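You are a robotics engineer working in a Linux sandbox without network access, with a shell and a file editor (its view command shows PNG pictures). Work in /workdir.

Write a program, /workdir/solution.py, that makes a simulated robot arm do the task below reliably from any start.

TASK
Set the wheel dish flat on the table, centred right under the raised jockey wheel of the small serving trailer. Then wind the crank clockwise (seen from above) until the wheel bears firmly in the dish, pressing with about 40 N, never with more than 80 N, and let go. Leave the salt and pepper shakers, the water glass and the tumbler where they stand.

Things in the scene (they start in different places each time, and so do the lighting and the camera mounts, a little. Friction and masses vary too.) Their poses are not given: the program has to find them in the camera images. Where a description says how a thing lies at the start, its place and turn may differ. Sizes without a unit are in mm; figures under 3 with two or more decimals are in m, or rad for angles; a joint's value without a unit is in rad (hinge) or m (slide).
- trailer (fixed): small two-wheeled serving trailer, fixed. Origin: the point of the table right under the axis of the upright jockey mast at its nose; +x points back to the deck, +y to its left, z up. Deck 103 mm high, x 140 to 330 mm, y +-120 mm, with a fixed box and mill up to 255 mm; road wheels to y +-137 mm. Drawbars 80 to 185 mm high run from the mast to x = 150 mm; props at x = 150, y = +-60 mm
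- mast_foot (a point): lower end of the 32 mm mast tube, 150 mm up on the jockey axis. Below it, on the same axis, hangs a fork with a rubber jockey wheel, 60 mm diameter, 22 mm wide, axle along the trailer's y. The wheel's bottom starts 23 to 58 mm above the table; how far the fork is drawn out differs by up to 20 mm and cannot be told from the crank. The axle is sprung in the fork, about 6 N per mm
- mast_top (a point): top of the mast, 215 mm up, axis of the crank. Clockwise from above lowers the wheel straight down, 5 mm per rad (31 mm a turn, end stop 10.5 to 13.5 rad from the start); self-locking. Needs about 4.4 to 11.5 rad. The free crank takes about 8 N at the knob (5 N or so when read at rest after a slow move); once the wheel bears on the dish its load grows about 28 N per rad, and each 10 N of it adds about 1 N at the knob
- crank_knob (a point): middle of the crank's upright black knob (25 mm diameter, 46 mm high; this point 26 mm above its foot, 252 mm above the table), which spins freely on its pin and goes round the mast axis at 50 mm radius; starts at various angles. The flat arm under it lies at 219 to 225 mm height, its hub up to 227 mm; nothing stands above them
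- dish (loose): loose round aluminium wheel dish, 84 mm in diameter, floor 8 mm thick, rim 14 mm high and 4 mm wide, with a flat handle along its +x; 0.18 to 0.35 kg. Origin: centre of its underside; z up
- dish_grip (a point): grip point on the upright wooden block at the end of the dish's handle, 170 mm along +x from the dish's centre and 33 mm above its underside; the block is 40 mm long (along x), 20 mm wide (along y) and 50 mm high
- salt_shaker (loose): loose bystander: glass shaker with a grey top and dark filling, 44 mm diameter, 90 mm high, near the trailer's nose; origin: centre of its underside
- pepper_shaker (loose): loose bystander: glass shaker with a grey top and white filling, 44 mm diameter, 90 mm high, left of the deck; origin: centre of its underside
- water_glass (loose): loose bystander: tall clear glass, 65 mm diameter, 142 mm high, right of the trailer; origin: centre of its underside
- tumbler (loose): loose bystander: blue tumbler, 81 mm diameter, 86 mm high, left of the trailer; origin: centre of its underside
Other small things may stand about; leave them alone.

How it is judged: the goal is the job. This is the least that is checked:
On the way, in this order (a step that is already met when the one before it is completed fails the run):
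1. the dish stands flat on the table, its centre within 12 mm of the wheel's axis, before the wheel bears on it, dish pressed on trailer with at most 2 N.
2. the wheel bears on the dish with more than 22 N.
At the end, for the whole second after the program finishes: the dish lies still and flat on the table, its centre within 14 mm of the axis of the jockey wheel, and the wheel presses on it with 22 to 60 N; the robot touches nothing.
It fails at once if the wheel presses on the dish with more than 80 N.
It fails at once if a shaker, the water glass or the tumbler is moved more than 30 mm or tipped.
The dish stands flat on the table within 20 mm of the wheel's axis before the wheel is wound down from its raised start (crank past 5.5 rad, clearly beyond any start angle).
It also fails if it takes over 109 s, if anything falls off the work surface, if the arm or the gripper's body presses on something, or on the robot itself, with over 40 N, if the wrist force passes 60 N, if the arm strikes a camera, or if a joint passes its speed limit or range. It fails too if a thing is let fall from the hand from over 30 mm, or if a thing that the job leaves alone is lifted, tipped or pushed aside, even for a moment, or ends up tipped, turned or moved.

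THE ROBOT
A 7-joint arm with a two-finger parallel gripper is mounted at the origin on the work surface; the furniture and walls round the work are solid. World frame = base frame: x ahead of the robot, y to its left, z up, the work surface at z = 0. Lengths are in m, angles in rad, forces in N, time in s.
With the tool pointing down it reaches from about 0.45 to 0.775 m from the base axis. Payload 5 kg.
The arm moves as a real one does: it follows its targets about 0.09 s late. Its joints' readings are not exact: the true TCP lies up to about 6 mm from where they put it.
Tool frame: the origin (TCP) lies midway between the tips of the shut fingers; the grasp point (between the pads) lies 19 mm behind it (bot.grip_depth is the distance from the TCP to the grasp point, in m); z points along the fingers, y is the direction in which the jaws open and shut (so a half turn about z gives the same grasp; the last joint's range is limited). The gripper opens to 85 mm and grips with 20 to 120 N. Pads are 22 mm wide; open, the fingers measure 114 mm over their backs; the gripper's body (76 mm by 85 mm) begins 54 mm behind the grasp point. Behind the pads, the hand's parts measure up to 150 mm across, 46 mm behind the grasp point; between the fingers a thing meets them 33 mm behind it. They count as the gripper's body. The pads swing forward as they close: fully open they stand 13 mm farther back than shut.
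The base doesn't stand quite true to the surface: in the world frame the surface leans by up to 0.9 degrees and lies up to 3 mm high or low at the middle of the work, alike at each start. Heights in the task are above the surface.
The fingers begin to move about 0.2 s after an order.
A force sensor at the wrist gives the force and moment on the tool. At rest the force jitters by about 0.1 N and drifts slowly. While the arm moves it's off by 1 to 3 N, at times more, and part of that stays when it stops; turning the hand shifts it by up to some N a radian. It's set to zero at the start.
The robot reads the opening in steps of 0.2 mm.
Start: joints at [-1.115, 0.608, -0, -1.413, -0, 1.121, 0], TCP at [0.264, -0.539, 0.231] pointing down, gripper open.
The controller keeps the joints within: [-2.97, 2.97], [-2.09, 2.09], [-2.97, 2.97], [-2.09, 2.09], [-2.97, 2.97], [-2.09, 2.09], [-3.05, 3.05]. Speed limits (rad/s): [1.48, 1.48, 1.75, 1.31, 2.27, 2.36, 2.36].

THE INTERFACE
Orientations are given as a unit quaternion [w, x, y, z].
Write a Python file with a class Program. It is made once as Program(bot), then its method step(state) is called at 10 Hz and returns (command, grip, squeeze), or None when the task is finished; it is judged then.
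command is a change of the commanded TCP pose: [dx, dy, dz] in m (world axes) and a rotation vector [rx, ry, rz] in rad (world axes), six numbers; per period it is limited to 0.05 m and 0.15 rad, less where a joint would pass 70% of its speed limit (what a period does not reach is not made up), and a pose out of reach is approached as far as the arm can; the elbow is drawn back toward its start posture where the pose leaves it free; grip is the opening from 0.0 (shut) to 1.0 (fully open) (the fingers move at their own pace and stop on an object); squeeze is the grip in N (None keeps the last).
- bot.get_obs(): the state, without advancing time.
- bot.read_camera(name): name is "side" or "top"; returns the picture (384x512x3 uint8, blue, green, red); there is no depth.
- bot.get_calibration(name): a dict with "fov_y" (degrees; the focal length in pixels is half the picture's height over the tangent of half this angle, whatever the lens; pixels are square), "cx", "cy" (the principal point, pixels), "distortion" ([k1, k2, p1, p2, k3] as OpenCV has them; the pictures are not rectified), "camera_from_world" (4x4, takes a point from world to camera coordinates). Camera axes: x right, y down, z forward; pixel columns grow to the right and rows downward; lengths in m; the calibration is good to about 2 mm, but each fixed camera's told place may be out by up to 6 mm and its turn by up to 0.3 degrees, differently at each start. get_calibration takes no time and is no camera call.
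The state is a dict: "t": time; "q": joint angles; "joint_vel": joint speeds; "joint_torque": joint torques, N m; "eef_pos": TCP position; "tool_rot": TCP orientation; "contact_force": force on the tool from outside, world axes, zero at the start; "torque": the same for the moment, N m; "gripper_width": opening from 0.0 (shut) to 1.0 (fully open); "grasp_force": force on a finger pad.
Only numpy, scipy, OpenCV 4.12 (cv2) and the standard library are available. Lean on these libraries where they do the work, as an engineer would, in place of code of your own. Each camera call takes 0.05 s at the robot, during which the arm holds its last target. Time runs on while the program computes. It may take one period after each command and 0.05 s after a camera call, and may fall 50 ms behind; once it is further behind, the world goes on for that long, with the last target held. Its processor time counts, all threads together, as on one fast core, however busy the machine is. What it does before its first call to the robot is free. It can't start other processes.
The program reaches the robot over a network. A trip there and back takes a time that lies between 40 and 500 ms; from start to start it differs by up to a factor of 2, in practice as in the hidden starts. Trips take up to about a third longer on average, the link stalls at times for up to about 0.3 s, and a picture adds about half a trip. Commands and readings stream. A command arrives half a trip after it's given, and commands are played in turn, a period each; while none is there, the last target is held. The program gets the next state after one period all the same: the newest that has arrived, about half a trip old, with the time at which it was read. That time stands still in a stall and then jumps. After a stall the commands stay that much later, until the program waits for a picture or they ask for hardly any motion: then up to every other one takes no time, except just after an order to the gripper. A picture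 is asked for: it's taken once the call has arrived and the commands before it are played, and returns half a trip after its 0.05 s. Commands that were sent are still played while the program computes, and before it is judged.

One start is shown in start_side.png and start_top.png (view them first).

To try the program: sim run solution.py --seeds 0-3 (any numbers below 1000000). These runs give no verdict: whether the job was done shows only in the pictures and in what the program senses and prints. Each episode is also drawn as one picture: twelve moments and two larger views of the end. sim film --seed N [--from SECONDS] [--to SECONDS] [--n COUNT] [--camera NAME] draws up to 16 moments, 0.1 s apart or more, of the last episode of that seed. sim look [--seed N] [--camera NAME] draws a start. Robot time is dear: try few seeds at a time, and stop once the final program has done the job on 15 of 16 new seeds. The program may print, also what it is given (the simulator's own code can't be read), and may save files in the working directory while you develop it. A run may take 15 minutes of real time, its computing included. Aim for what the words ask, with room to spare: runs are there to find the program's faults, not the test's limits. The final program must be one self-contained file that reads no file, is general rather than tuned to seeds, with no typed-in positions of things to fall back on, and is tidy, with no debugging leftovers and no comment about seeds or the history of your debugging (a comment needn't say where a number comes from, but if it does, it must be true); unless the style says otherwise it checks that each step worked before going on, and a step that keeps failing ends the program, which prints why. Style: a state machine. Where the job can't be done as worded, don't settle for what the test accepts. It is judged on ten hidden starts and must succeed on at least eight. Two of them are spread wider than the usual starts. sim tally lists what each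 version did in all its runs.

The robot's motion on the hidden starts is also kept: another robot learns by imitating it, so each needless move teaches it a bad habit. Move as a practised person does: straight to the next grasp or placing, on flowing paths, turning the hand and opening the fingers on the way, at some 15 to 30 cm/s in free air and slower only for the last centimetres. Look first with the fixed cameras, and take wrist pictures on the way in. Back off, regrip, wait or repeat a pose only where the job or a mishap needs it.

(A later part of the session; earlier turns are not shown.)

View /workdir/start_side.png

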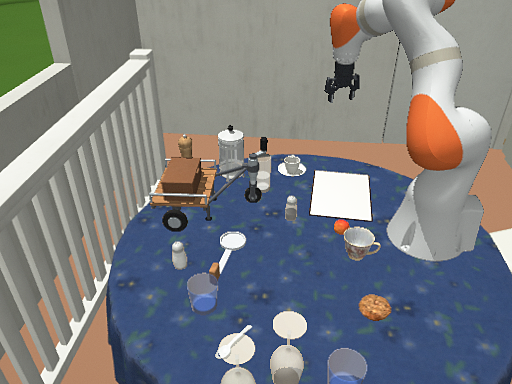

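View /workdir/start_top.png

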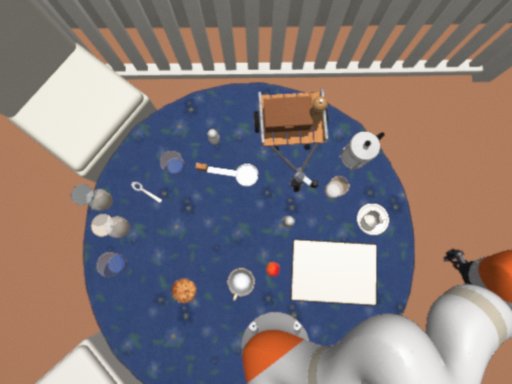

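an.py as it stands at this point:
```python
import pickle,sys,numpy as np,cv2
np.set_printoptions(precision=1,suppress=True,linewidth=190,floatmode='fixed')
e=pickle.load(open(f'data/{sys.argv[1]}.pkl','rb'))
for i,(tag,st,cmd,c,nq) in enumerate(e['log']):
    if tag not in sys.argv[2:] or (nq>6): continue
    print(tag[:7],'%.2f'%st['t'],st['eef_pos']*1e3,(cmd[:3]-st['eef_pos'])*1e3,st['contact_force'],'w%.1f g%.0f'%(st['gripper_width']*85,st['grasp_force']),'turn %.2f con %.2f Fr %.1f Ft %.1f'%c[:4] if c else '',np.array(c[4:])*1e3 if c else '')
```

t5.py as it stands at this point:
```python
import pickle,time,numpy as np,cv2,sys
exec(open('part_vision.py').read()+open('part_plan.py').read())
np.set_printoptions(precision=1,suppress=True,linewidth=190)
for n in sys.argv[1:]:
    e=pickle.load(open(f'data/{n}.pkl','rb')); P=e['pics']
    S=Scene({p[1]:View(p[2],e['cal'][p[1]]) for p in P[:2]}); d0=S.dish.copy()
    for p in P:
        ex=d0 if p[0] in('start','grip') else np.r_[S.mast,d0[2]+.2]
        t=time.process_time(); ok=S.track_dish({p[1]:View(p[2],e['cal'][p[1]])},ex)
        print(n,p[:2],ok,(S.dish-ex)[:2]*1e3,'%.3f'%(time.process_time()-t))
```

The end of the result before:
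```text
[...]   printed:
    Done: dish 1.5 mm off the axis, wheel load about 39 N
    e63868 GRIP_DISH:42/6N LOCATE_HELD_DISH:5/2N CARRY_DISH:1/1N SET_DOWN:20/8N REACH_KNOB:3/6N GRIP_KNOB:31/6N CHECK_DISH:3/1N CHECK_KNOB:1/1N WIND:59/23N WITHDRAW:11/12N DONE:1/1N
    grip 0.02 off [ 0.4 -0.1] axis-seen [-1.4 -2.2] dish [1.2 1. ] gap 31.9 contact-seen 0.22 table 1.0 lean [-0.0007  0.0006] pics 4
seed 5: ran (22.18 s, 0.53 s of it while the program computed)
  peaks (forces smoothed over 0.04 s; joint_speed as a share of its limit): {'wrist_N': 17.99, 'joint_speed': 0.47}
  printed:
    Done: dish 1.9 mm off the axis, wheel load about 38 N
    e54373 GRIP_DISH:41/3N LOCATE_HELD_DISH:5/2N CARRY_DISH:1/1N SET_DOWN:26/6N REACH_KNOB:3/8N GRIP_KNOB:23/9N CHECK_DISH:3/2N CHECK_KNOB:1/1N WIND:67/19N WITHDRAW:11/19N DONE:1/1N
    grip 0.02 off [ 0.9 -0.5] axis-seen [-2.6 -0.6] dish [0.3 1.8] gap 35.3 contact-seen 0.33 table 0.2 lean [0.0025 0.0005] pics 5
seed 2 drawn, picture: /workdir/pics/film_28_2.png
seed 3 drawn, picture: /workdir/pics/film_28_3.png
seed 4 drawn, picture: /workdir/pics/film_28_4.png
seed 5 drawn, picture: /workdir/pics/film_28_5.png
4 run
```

```bash
cd /workdir; python3 an.py e50216 CARRY_DISH SET_DOWN REACH_KNOB CHECK_DISH CHECK_KNOB WIND WITHDRAW| cut -c1-150; python3 an.py e63868 SET_DOWN REACH_KNOB
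cat > plot.py <<'E'
import pickle,sys,numpy as np,cv2
T=[]
for n in sys.argv[1:]:
    e=pickle.load(open(f'data/{n}.pkl','rb')); W=np.array([l[3] for l in e['log'] if l[0]=='WIND' and l[3]]); im=np.full((260,480,3),255,np.uint8)
    f=lambda a,v:(int(20+a*38),int(250-(v-4)*24))
    for v in range(4,15,2): cv2.line(im,f(0,v),f(12,v),(215,215,215))
    for w in W: cv2.circle(im,f(w[0],w[3]),2,(0,0,0),-1); cv2.circle(im,f(w[0],6+w[2]/10),1,(0,160,0),-1)
    for c,col in((W[-1,1],(0,0,255)),((e['p'][3]-.008)/.005,(255,0,0))): cv2.line(im,f(c,4),f(c,14),col)
    cv2.putText(im,n,(20,20),0,.5,(0,0,0)); T.append(im)
while len(T)%4: T.append(T[0]*0)
cv2.imwrite('z.png',np.vstack([np.hstack(T[i:i+4]) for i in range(0,len(T),4)]))
E
python3 plot.py e50216 e47109 e63868 e54373
```

View /workdir/z.png

```text
CARRY_D 5.66 [658.5 221.8  25.3] [ 0.0 -0.0  0.0] [-0.2  0.3  0.2] w34.3 g0  
SET_DOW 6.91 [646.9 220.6  32.8] [-55.4 -16.2   0.2] [ 0.3  0.6 -2.1] w18.8 g88  
SET_DOW 7.03 [632.5 218.2  33.1] [-55.0 -23.2  -0.1] [ 1.1  1.3 -3.6] w18.8 g88  
SET_DOW 7.09 [622.0 215.8  33.0] [-56.0 -32.7  -0.2] [ 0.1  0.7 -3.0] w18.8 g88  
SET_DOW 7.19 [606.1 210.7  33.0] [-46.4 -37.3  -0.2] [ 0.4  0.8 -3.3] w18.8 g88  
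SET_DOW 7.33 [586.1 200.6  32.9] [-29.3 -32.9  -0.1] [-1.0  0.7 -3.4] w18.8 g88  
SET_DOW 7.42 [573.2 190.2  32.8] [-17.8 -26.0  -3.7] [-0.8 -0.7 -3.7] w18.8 g88  
SET_DOW 7.50 [565.7 181.9  32.8] [-11.0 -19.5  -6.0] [-0.7 -0.3 -3.5] w18.8 g88  
SET_DOW 7.60 [559.7 172.9  32.7] [ -5.0 -10.5  -6.0] [-0.5 -0.8 -2.8] w18.8 g88  
SET_DOW 7.72 [556.6 166.7  31.4] [-1.9 -4.3 -4.6] [-0.1 -0.1 -3.4] w18.8 g88  
SET_DOW 7.82 [555.3 163.8  28.6] [-0.6 -1.4 -1.8] [-0.5  0.1 -3.1] w18.8 g88  
SET_DOW 7.91 [554.7 162.6  26.9] [ 0.0 -0.2 -0.6] [-0.5 -0.4 -3.8] w18.8 g88  
SET_DOW 8.02 [554.6 162.4  26.7] [ 0.1 -0.0 -0.6] [-0.2 -0.2 -3.1] w18.8 g88  
SET_DOW 8.11 [554.6 162.4  26.7] [ 0.0 -0.0 -0.6] [-0.1  0.1 -3.1] w18.8 g88  
SET_DOW 8.22 [554.6 162.4  26.5] [ 0.0 -0.0 -0.6] [-0.3 -0.2 -3.2] w18.8 g88  
SET_DOW 8.32 [554.6 162.4  26.2] [ 0.0 -0.0 -0.6] [-0.1  0.2 -3.3] w18.8 g88  
SET_DOW 8.42 [554.6 162.4  26.0] [ 0.1 -0.0 -0.6] [-0.2  0.0 -3.2] w18.8 g88  
SET_DOW 8.51 [554.6 162.4  26.0] [ 0.0 -0.0 -0.6] [-0.2 -0.1 -3.5] w18.8 g88  
SET_DOW 8.62 [554.6 162.4  25.7] [ 0.0 -0.0 -0.6] [-0.0 -0.2 -2.9] w18.8 g88  
SET_DOW 8.72 [554.6 162.4  25.5] [ 0.0 -0.0 -0.6] [-0.0  0.1 -2.7] w18.8 g88  
SET_DOW 8.81 [554.6 162.4  25.4] [ 0.0 -0.0 -0.6] [ 0.2 -0.3 -2.3] w18.8 g88  
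SET_DOW 8.92 [554.7 162.4  25.2] [ 0.0 -0.0 -0.6] [-0.1 -0.1 -2.2] w18.8 g88  
SET_DOW 8.99 [554.7 162.4  25.1] [ 0.0 -0.0 -0.6] [-0.2  0.4 -1.8] w18.8 g88  
SET_DOW 9.09 [554.7 162.4  24.9] [ 0.0 -0.0 -0.6] [-0.1  0.1 -1.4] w18.8 g88  
SET_DOW 9.22 [554.7 162.4  24.7] [ 0.0 -0.0 -0.6] [ 0.2  0.3 -1.6] w18.8 g88  
SET_DOW 9.30 [554.7 162.4  24.6] [ 0.0 -0.0 -0.6] [-0.1  0.3 -1.2] w18.8 g88  
SET_DOW 9.42 [554.7 162.4  24.4] [ 0.0 -0.0 -0.6] [-0.5  0.4 -0.7] w18.8 g88  
SET_DOW 9.52 [554.7 162.4  24.2] [ 0.0 -0.0 -0.6] [-0.4  0.6  0.1] w18.8 g88  
SET_DOW 9.60 [554.7 162.4  24.1] [ 0.0 -0.0 -0.6] [-0.3  0.5  0.2] w18.8 g88  
SET_DOW 9.62 [554.7 162.4  24.1] [ 0.0 -0.0 -0.6] [-0.4  0.7  0.2] w18.8 g88  
SET_DOW 9.82 [554.7 162.4  23.8] [-0.0 -0.0 -0.6] [-0.7  1.1  0.9] w18.8 g88  
REACH_K 9.90 [554.7 162.4  23.7] [-0.0 -0.1 -0.5] [-1.0  1.1  3.5] w18.8 g89  
REACH_K 10.01 [554.7 162.4  23.6] [-0.0 -0.1 -0.4] [-1.9  0.7  6.4] w18.8 g89  
REACH_K 10.12 [554.7 162.5  23.6] [-0.0 -0.1 -0.4] [-3.6  0.1 13.1] w18.8 g90  
CHECK_D 12.62 [481.1 -46.1 258.0] [  0.1  -0.0 -15.2] [-0.1 -0.4 -0.4] w55.1 g0  
CHECK_D 12.72 [481.1 -46.1 249.9] [ 0.1  0.0 -7.2] [ 0.7 -0.3  0.2] w55.1 g0  
CHECK_D 12.80 [481.1 -46.1 246.1] [ 0.0  0.0 -3.3] [-0.2  0.5 -0.5] w55.1 g0  
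CHECK_K 12.92 [481.1 -46.1 243.0] [ 0.1 -0.0 -0.3] [-0.5  0.1 -0.4] w55.1 g0  
WIND 13.37 [481.0 -46.1 242.9] [-0.8  0.3 -0.1] [-4.0  0.7  7.2] w24.1 g25 turn 0.00 con 5.79 Fr 0.3 Ft -4.1 [499.3   0.5]
WIND 13.46 [481.0 -46.1 242.9] [-2.7  1.1 -0.1] [-4.0  0.3  7.2] w24.1 g25 turn 0.00 con 5.79 Fr 0.7 Ft -3.9 [499.3   0.5]
WIND 13.57 [481.0 -46.0 242.9] [-4.5  2.0 -0.1] [-4.3  1.3  8.7] w23.7 g40 turn 0.00 con 5.79 Fr -0.1 Ft -4.6 [499.3   0.5]
WIND 13.67 [480.8 -45.9 243.0] [-6.1  2.9 -0.2] [ 2.5 -1.0  5.5] w23.7 g39 turn 0.01 con 5.79 Fr -0.5 Ft 2.7 [499.3   0.5]
WIND 13.77 [480.1 -45.6 243.1] [-7.3  3.7 -0.2] [ 7.6 -3.8  1.3] w23.7 g39 turn 0.03 con 5.79 Fr 0.1 Ft 8.4 [499.4   0.5]
WIND 13.87 [478.3 -44.9 243.0] [-7.7  4.2 -0.2] [ 6.4 -5.7  1.3] w23.7 g39 turn 0.05 con 5.79 Fr 2.2 Ft 8.1 [498.6   0.8]
WIND 13.95 [476.7 -44.2 243.0] [-8.4  4.8 -0.2] [ 5.3 -7.4  1.4] w23.7 g39 turn 0.06 con 5.79 Fr 4.1 Ft 7.8 [497.5   1.2]
WIND 14.07 [474.6 -43.2 243.0] [-8.7  5.2 -0.2] [  4.3 -10.3   1.6] w23.7 g39 turn 0.08 con 5.79 Fr 6.9 Ft 8.3 [496.4   1.5]
WIND 14.17 [472.5 -42.2 243.0] [-9.2  6.0 -0.2] [  3.6 -11.8   1.9] w23.7 g39 turn 0.12 con 5.79 Fr 8.2 Ft 8.6 [495.9   1.7]
WIND 14.27 [470.2 -41.0 243.0] [-9.7  7.1 -0.1] [  2.3 -10.9   0.9] w23.7 g39 turn 0.16 con 5.79 Fr 7.8 Ft 7.4 [495.5   1.9]
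WIND 14.36 [468.1 -39.8 242.9] [-10.4   8.7  -0.1] [  2.7 -10.7  -0.4] w23.7 g39 turn 0.20 con 5.79 Fr 7.0 Ft 7.9 [495.2   2.0]
WIND 14.47 [465.2 -37.9 242.9] [-10.5  10.4  -0.1] [ 3.0 -9.4 -1.8] w23.7 g39 turn 0.27 con 5.79 Fr 5.3 Ft 7.9 [495.0   2.0]
WIND 14.56 [462.9 -36.2 242.9] [-11.2  13.1  -0.0] [ 2.8 -8.7 -2.7] w23.7 g39 turn 0.32 con 5.79 Fr 4.4 Ft 7.5 [494.9   2.1]
WIND 14.66 [460.1 -33.7 242.8] [-11.1  15.9  -0.0] [ 3.1 -8.0 -3.0] w23.7 g39 turn 0.40 con 5.79 Fr 3.2 Ft 7.6 [494.9   2.1]
WIND 14.77 [456.9 -30.4 242.8] [-10.3  19.0   0.0] [ 2.2 -8.1 -4.3] w23.7 g39 turn 0.49 con 5.79 Fr 3.2 Ft 7.3 [494.8   2.1]
WIND 14.87 [453.9 -26.6 242.8] [-8.8 22.9  0.1] [ 2.2 -8.5 -5.0] w23.7 g38 turn 0.59 con 5.79 Fr 2.8 Ft 7.9 [494.8   2.1]
WIND 14.97 [450.7 -21.5 242.7] [-5.9 26.6  0.1] [ 0.6 -8.8 -5.5] w23.7 g38 turn 0.71 con 5.79 Fr 3.4 Ft 7.7 [494.7   2.2]
WIND 15.07 [448.3 -16.2 242.7] [-1.9 31.1  0.2] [-0.2 -8.5 -5.8] w23.7 g38 turn 0.82 con 5.79 Fr 3.0 Ft 7.4 [494.7   2.2]
WIND 15.17 [446.1  -9.3 242.7] [ 3.7 33.6  0.2] [-0.9 -8.2 -6.2] w23.7 g38 turn 0.97 con 5.79 Fr 2.6 Ft 7.4 [494.7   2.2]
WIND 15.28 [444.9  -0.6 242.7] [10.2 33.3  0.3] [-2.0 -8.4 -6.3] w23.7 g38 turn 1.14 con 5.79 Fr 2.3 Ft 7.8 [494.7   2.2]
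WIND 15.37 [445.1   7.8 242.7] [16.9 32.2  0.3] [-3.4 -7.5 -5.0] w23.7 g38 turn 1.31 con 5.79 Fr 2.5 Ft 7.4 [494.7   2.2]
WIND 15.46 [446.9  16.6 242.7] [23.2 29.2  0.4] [-4.9 -7.3 -4.5] w23.7 g38 turn 1.49 con 5.79 Fr 2.6 Ft 7.9 [494.7   2.2]
WIND 15.57 [451.1  26.4 242.7] [28.1 23.3  0.4] [-5.9 -5.8 -2.7] w23.7 g38 turn 1.71 con 5.79 Fr 2.5 Ft 7.5 [494.7   2.2]
WIND 15.67 [456.8  34.5 242.7] [32.2 17.3  0.4] [-6.0 -4.8 -2.3] w23.7 g38 turn 1.91 con 5.79 Fr 1.6 Ft 7.1 [494.7   2.1]
WIND 15.75 [462.7  40.3 242.8] [36.3 11.6  0.3] [-8.1 -3.4 -0.6] w23.7 g39 turn 2.07 con 5.79 Fr 2.9 Ft 8.0 [494.7   2.1]
WIND 15.86 [471.7  46.2 242.9] [37.1  3.8  0.3] [-8.4 -2.1  2.3] w23.7 g39 turn 2.29 con 5.79 Fr 2.4 Ft 8.1 [494.7   2.1]
WIND 15.97 [482.6  50.3 243.0] [35.5 -4.0  0.2] [-8.1 -0.8  4.4] w23.7 g39 turn 2.52 con 5.79 Fr 1.6 Ft 7.8 [494.8   2.1]
WIND 16.07 [491.6  51.7 243.1] [ 34.7 -10.9   0.1] [-8.5  1.2  6.4] w23.7 g39 turn 2.71 con 5.79 Fr 2.1 Ft 8.2 [494.8   2.0]
WIND 16.18 [502.4  51.2 243.2] [ 31.0 -17.5   0.0] [-8.7  1.9  8.9] w23.7 g40 turn 2.92 con 5.79 Fr 1.0 Ft 8.8 [494.8   2.0]
WIND 16.27 [511.3  49.0 243.3] [ 27.7 -23.6  -0.1] [-7.6  3.3 10.5] w23.7 g40 turn 3.11 con 5.79 Fr 1.1 Ft 8.3 [494.8   2.0]
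WIND 16.37 [520.3  44.7 243.5] [ 22.4 -28.6  -0.2] [-7.1  4.5 13.1] w23.7 g40 turn 3.31 con 5.79 Fr 0.7 Ft 8.6 [494.7   2.0]
WIND 16.47 [528.3  38.8 243.6] [ 16.2 -32.4  -0.3] [-6.2  5.0 14.1] w23.7 g40 turn 3.51 con 5.79 Fr -0.1 Ft 8.2 [494.7   2.0]
WIND 16.57 [535.0  31.5 243.7] [  9.5 -33.8  -0.4] [-5.2  6.5 16.5] w23.7 g40 turn 3.71 con 5.79 Fr 0.0 Ft 8.6 [494.7   2.0]
WIND 16.65 [539.4  24.4 243.7] [  3.9 -34.6  -0.5] [-3.7  7.4 17.0] w23.7 g40 turn 3.87 con 5.79 Fr 0.4 Ft 8.6 [494.7   2.0]
WIND 16.75 [542.9  15.2 243.8] [ -2.0 -32.2  -0.5] [-3.0  7.7 17.5] w23.7 g40 turn 4.07 con 5.79 Fr -0.6 Ft 8.6 [494.7   2.0]
WIND 16.79 [543.9  11.3 243.8] [ -5.7 -34.0  -0.5] [-2.3  7.5 16.7] w23.7 g40 turn 4.15 con 5.79 Fr -0.7 Ft 8.3 [494.7   2.0]
WIND 16.96 [544.5  -3.5 243.8] [ -9.5 -24.1  -0.6] [ 0.5  8.5 15.7] w23.7 g40 turn 4.45 con 5.79 Fr -0.4 Ft 9.0 [494.7   2.0]
WIND 17.07 [543.6  -9.4 243.8] [-11.8 -22.2  -0.5] [-0.4  9.6 15.2] w23.7 g40 turn 4.57 con 5.78 Fr -2.6 Ft 9.7 [494.7   2.0]
WIND 17.18 [542.0 -14.6 243.8] [-13.8 -20.6  -0.5] [ 0.9  7.6 14.0] w23.7 g40 turn 4.68 con 5.79 Fr -1.7 Ft 8.0 [494.7   2.0]
WIND 17.27 [539.4 -20.6 243.8] [-15.0 -17.7  -0.5] [ 2.1  7.8 12.4] w23.7 g40 turn 4.81 con 5.79 Fr -1.7 Ft 8.4 [494.7   2.0]
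WIND 17.37 [536.6 -25.4 243.8] [-16.5 -15.7  -0.5] [ 2.7  8.2 11.0] w23.7 g40 turn 4.92 con 5.79 Fr -2.4 Ft 8.8 [494.7   2.0]
WIND 17.46 [533.7 -29.4 243.7] [-18.0 -14.0  -0.5] [3.5 7.4 9.0] w23.7 g40 turn 5.02 con 5.80 Fr -2.1 Ft 8.4 [494.7   2.0]
WIND 17.57 [530.0 -33.5 243.7] [-18.9 -11.8  -0.4] [4.6 7.0 8.3] w23.7 g40 turn 5.13 con 5.80 Fr -2.0 Ft 8.5 [494.7   2.0]
WIND 17.66 [526.6 -36.5 243.7] [-20.3 -10.1  -0.4] [4.7 6.0 7.0] w23.7 g39 turn 5.22 con 5.80 Fr -1.9 Ft 7.9 [494.7   2.0]
WIND 17.77 [522.3 -39.7 243.7] [-20.9  -7.8  -0.4] [5.5 5.3 4.8] w23.7 g39 turn 5.33 con 5.81 Fr -1.7 Ft 7.9 [494.7   2.0]
WIND 17.87 [518.0 -42.3 243.6] [-21.6  -5.7  -0.4] [6.5 4.8 4.1] w23.7 g39 turn 5.43 con 5.81 Fr -1.6 Ft 8.3 [494.7   2.0]
WIND 17.97 [513.4 -44.3 243.6] [-22.0  -3.5  -0.3] [7.1 3.7 2.5] w23.7 g39 turn 5.53 con 5.82 Fr -1.2 Ft 8.3 [494.7   2.0]
WIND 18.06 [509.1 -45.9 243.5] [-22.6  -1.4  -0.3] [7.3 2.8 1.4] w23.7 g39 turn 5.62 con 5.84 Fr -1.0 Ft 8.1 [494.7   2.0]
WIND 18.16 [504.2 -47.0 243.5] [-22.6   0.8  -0.3] [ 8.4  1.5 -0.2] w23.7 g39 turn 5.72 con 5.75 Fr -0.3 Ft 8.7 [494.7   2.0]
WIND 18.27 [498.8 -47.8 243.5] [-22.0   3.1  -0.2] [ 7.8  0.9 -1.7] w23.7 g39 turn 5.83 con 5.90 Fr -0.7 Ft 8.0 [494.7   2.0]
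WIND 18.36 [494.2 -47.9 243.4] [-22.0   5.3  -0.2] [ 7.8 -0.3 -2.6] w23.7 g39 turn 5.92 con 5.98 Fr -0.2 Ft 7.9 [494.7   2.0]
WIND 18.46 [489.2 -47.6 243.4] [-21.3   7.4  -0.2] [ 8.0 -0.5 -4.2] w23.7 g38 turn 6.02 con 6.01 Fr -0.9 Ft 8.1 [494.7   2.0]
WIND 18.57 [483.9 -46.6 243.3] [-20.0   9.4  -0.1] [ 7.9 -0.2 -6.3] w23.7 g38 turn 6.13 con 6.12 Fr -2.0 Ft 7.8 [494.7   2.1]
WIND 18.65 [479.8 -45.5 243.3] [-19.8  11.6  -0.1] [ 8.0 -1.8 -6.7] w23.7 g38 turn 6.21 con 6.13 Fr -1.1 Ft 8.1 [494.7   2.1]
WIND 18.76 [474.7 -43.6 243.2] [-18.1  13.3  -0.1] [ 7.2 -2.1 -8.1] w23.7 g38 turn 6.32 con 6.37 Fr -1.4 Ft 7.3 [494.8   2.1]
WIND 18.87 [469.9 -41.2 243.1] [-16.3  14.9  -0.0] [ 7.5 -3.4 -9.2] w23.7 g38 turn 6.43 con 6.36 Fr -1.2 Ft 8.1 [494.8   2.1]
WIND 18.97 [465.7 -38.5 243.1] [-14.7  16.4   0.0] [  6.6  -3.8 -10.3] w23.7 g38 turn 6.53 con 6.55 Fr -1.1 Ft 7.4 [494.8   2.1]
WIND 18.97 [465.7 -38.5 243.1] [-16.8  20.9   0.0] [  6.6  -3.8 -10.3] w23.7 g38 turn 6.53 con 6.55 Fr -1.1 Ft 7.4 [494.8   2.1]
WIND 19.15 [458.7 -32.5 243.0] [-11.6  19.6   0.1] [  5.8  -6.1 -11.1] w23.7 g38 turn 6.72 con 6.50 Fr -0.3 Ft 8.2 [494.8   2.1]
WIND 19.27 [454.9 -28.1 243.0] [-9.1 20.0  0.1] [  5.0  -7.6 -11.8] w23.7 g38 turn 6.83 con 6.44 Fr 0.2 Ft 8.8 [494.8   2.1]
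WIND 19.37 [452.1 -24.0 242.9] [-7.0 20.9  0.2] [  4.5  -8.1 -12.4] w23.7 g38 turn 6.93 con 6.43 Fr 0.0 Ft 8.9 [494.8   2.1]
WIND 19.47 [449.7 -19.6 242.9] [-4.9 20.9  0.2] [  4.2  -8.4 -12.4] w23.7 g38 turn 7.03 con 6.43 Fr -0.5 Ft 9.1 [494.8   2.1]
WIND 19.56 [447.9 -15.4 242.9] [-3.1 20.6  0.2] [  3.6  -8.9 -12.4] w23.7 g38 turn 7.12 con 6.44 Fr -0.5 Ft 9.2 [494.8   2.1]
WIND 19.64 [446.6 -11.5 242.9] [-1.4 20.1  0.2] [  3.2  -9.8 -12.4] w23.7 g38 turn 7.21 con 6.43 Fr -0.6 Ft 9.9 [494.8   2.1]
WIND 19.77 [445.3  -5.4 242.8] [ 0.4 17.0  0.2] [  2.7  -9.8 -11.6] w23.7 g38 turn 7.33 con 6.43 Fr -1.4 Ft 9.7 [494.8   2.1]
WIND 19.88 [444.8  -0.5 242.8] [ 1.4 14.6  0.2] [  1.5 -10.1 -11.5] w23.7 g38 turn 7.43 con 6.43 Fr -1.1 Ft 9.7 [494.8   2.1]
WIND 19.97 [444.7   3.2 242.8] [ 2.1 13.1  0.2] [  1.2 -10.5 -11.8] w23.7 g38 turn 7.50 con 6.43 Fr -1.6 Ft 10.0 [494.8   2.1]
WIND 20.07 [444.9   6.7 242.8] [ 2.6 11.5  0.2] [  0.3 -11.3 -10.0] w23.7 g38 turn 7.57 con 6.43 Fr -1.4 Ft 10.7 [494.8   2.1]
WIND 20.18 [445.3  10.1 242.8] [2.7 9.9 0.2] [ -0.2 -11.4  -9.8] w23.7 g38 turn 7.64 con 6.43 Fr -1.6 Ft 10.8 [494.8   2.1]
WIND 20.27 [445.8  12.7 242.8] [2.2 7.2 0.2] [ -0.7 -11.5  -9.0] w23.7 g38 turn 7.70 con 6.43 Fr -1.8 Ft 10.9 [494.8   2.1]
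WIND 20.38 [446.4  15.1 242.8] [1.7 4.9 0.2] [ -1.1 -11.8  -8.7] w23.7 g38 turn 7.74 con 6.43 Fr -2.0 Ft 11.2 [494.8   2.1]
WIND 20.48 [447.0  17.1 242.7] [1.1 2.9 0.2] [ -1.4 -11.9  -7.4] w23.7 g38 turn 7.78 con 6.43 Fr -2.2 Ft 11.3 [494.8   2.1]
WITHDRA 20.98 [447.7  19.3 242.7] [ 0.3  0.7 12.7] [ -1.9 -11.6  -6.3] w23.7 g38 turn 7.81 con 6.44 Fr -2.1 Ft 11.6 [494.8   2.1]
WITHDRA 21.07 [447.9  19.5 242.8] [ 0.2  0.4 28.1] [-0.4  0.4  0.1] w28.4 g0 turn 7.81 con 6.44 Fr -2.1 Ft 11.6 [494.8   2.1]
WITHDRA 21.18 [448.0  19.9 243.1] [ 0.0  0.0 45.3] [-0.4  0.4 -0.5] w44.3 g0 turn 7.81 con 6.44 Fr -2.1 Ft 11.6 [494.8   2.1]
WITHDRA 21.27 [448.0  19.9 245.2] [ 0.1  0.0 54.8] [-0.5  0.4 -1.7] w54.9 g0 turn 7.81 con 6.44 Fr -2.1 Ft 11.6 [494.8   2.1]
WITHDRA 21.37 [448.0  19.9 252.4] [ 0.1  0.0 53.9] [-0.5  0.4 -1.9] w55.1 g0 turn 7.81 con 6.44 Fr -2.1 Ft 11.6 [494.8   2.1]
WITHDRA 21.48 [448.0  19.9 266.9] [ 0.0  0.0 45.0] [-0.2 -0.0 -0.7] w55.1 g0 turn 7.81 con 6.44 Fr -2.1 Ft 11.6 [494.8   2.1]
WITHDRA 21.56 [448.1  20.0 280.7] [-0.1 -0.0 34.3] [-0.4 -0.0  0.7] w55.1 g0 turn 7.81 con 6.44 Fr -2.1 Ft 11.6 [494.8   2.1]
SET_DOW 6.38 [527.0 255.8  26.6] [ 18.5 -17.2   5.6] [ 0.2  0.5 -3.5] w18.6 g88  
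SET_DOW 6.46 [528.8 254.8  30.0] [ 24.4 -27.7   2.1] [ 0.3  0.2 -2.7] w18.6 g88  
SET_DOW 6.56 [534.0 251.1  32.0] [ 27.1 -38.0   0.2] [ 0.9  1.7 -2.4] w18.6 g88  
SET_DOW 6.66 [541.5 243.4  32.1] [ 25.6 -41.6   0.0] [ 0.6  0.6 -2.6] w18.6 g88  
SET_DOW 6.77 [549.8 232.1  32.1] [ 20.3 -36.4   0.1] [ 0.8  1.4 -3.7] w18.6 g88  
SET_DOW 6.87 [557.6 219.2  32.1] [ 14.4 -27.3  -3.4] [ 1.7  0.5 -3.5] w18.6 g88  
SET_DOW 6.97 [564.4 206.8  32.0] [  8.6 -16.7  -5.9] [ 3.0 -0.5 -3.1] w18.6 g88  
SET_DOW 7.08 [568.9 197.9  32.0] [ 4.0 -7.8 -5.8] [ 1.2 -0.6 -1.7] w18.6 g88  
SET_DOW 7.17 [571.1 193.6  30.0] [ 1.8 -3.5 -3.9] [ 1.4  0.2 -2.9] w18.6 g88  
SET_DOW 7.28 [572.4 190.8  27.0] [ 0.5 -0.7 -0.9] [ 1.1  0.2 -1.2] w18.6 g88  
SET_DOW 7.38 [572.8 190.1  26.2] [ 0.1  0.0 -0.4] [0.6 0.9 0.5] w18.6 g88  
SET_DOW 7.47 [572.9 190.0  26.1] [ 0.0  0.0 -0.6] [0.6 0.9 0.7] w18.6 g88  
SET_DOW 7.56 [572.9 190.1  26.1] [ 0.0  0.0 -0.6] [0.5 0.9 0.6] w18.6 g88  
SET_DOW 7.67 [572.9 190.1  25.9] [-0.0  0.0 -0.6] [0.4 1.1 0.8] w18.6 g88  
SET_DOW 7.77 [572.9 190.1  25.7] [-0.0 -0.0 -0.6] [0.4 1.1 1.7] w18.6 g88  
SET_DOW 7.87 [572.9 190.1  25.6] [-0.0 -0.0 -0.6] [0.7 1.0 1.7] w18.6 g88  
SET_DOW 7.96 [573.0 190.1  25.5] [-0.0 -0.0 -0.6] [0.1 1.4 2.1] w18.6 g89  
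REACH_K 8.07 [573.0 190.1  25.3] [-0.1 -0.0 -0.4] [0.2 1.3 2.8] w18.6 g89  
REACH_K 8.17 [573.0 190.1  25.2] [-0.1 -0.0 -0.3] [0.1 1.2 3.3] w18.6 g89  
REACH_K 8.28 [573.0 190.1  25.1] [-0.1 -0.0 -0.2] [-0.2  1.4  6.0] w18.6 g89
```

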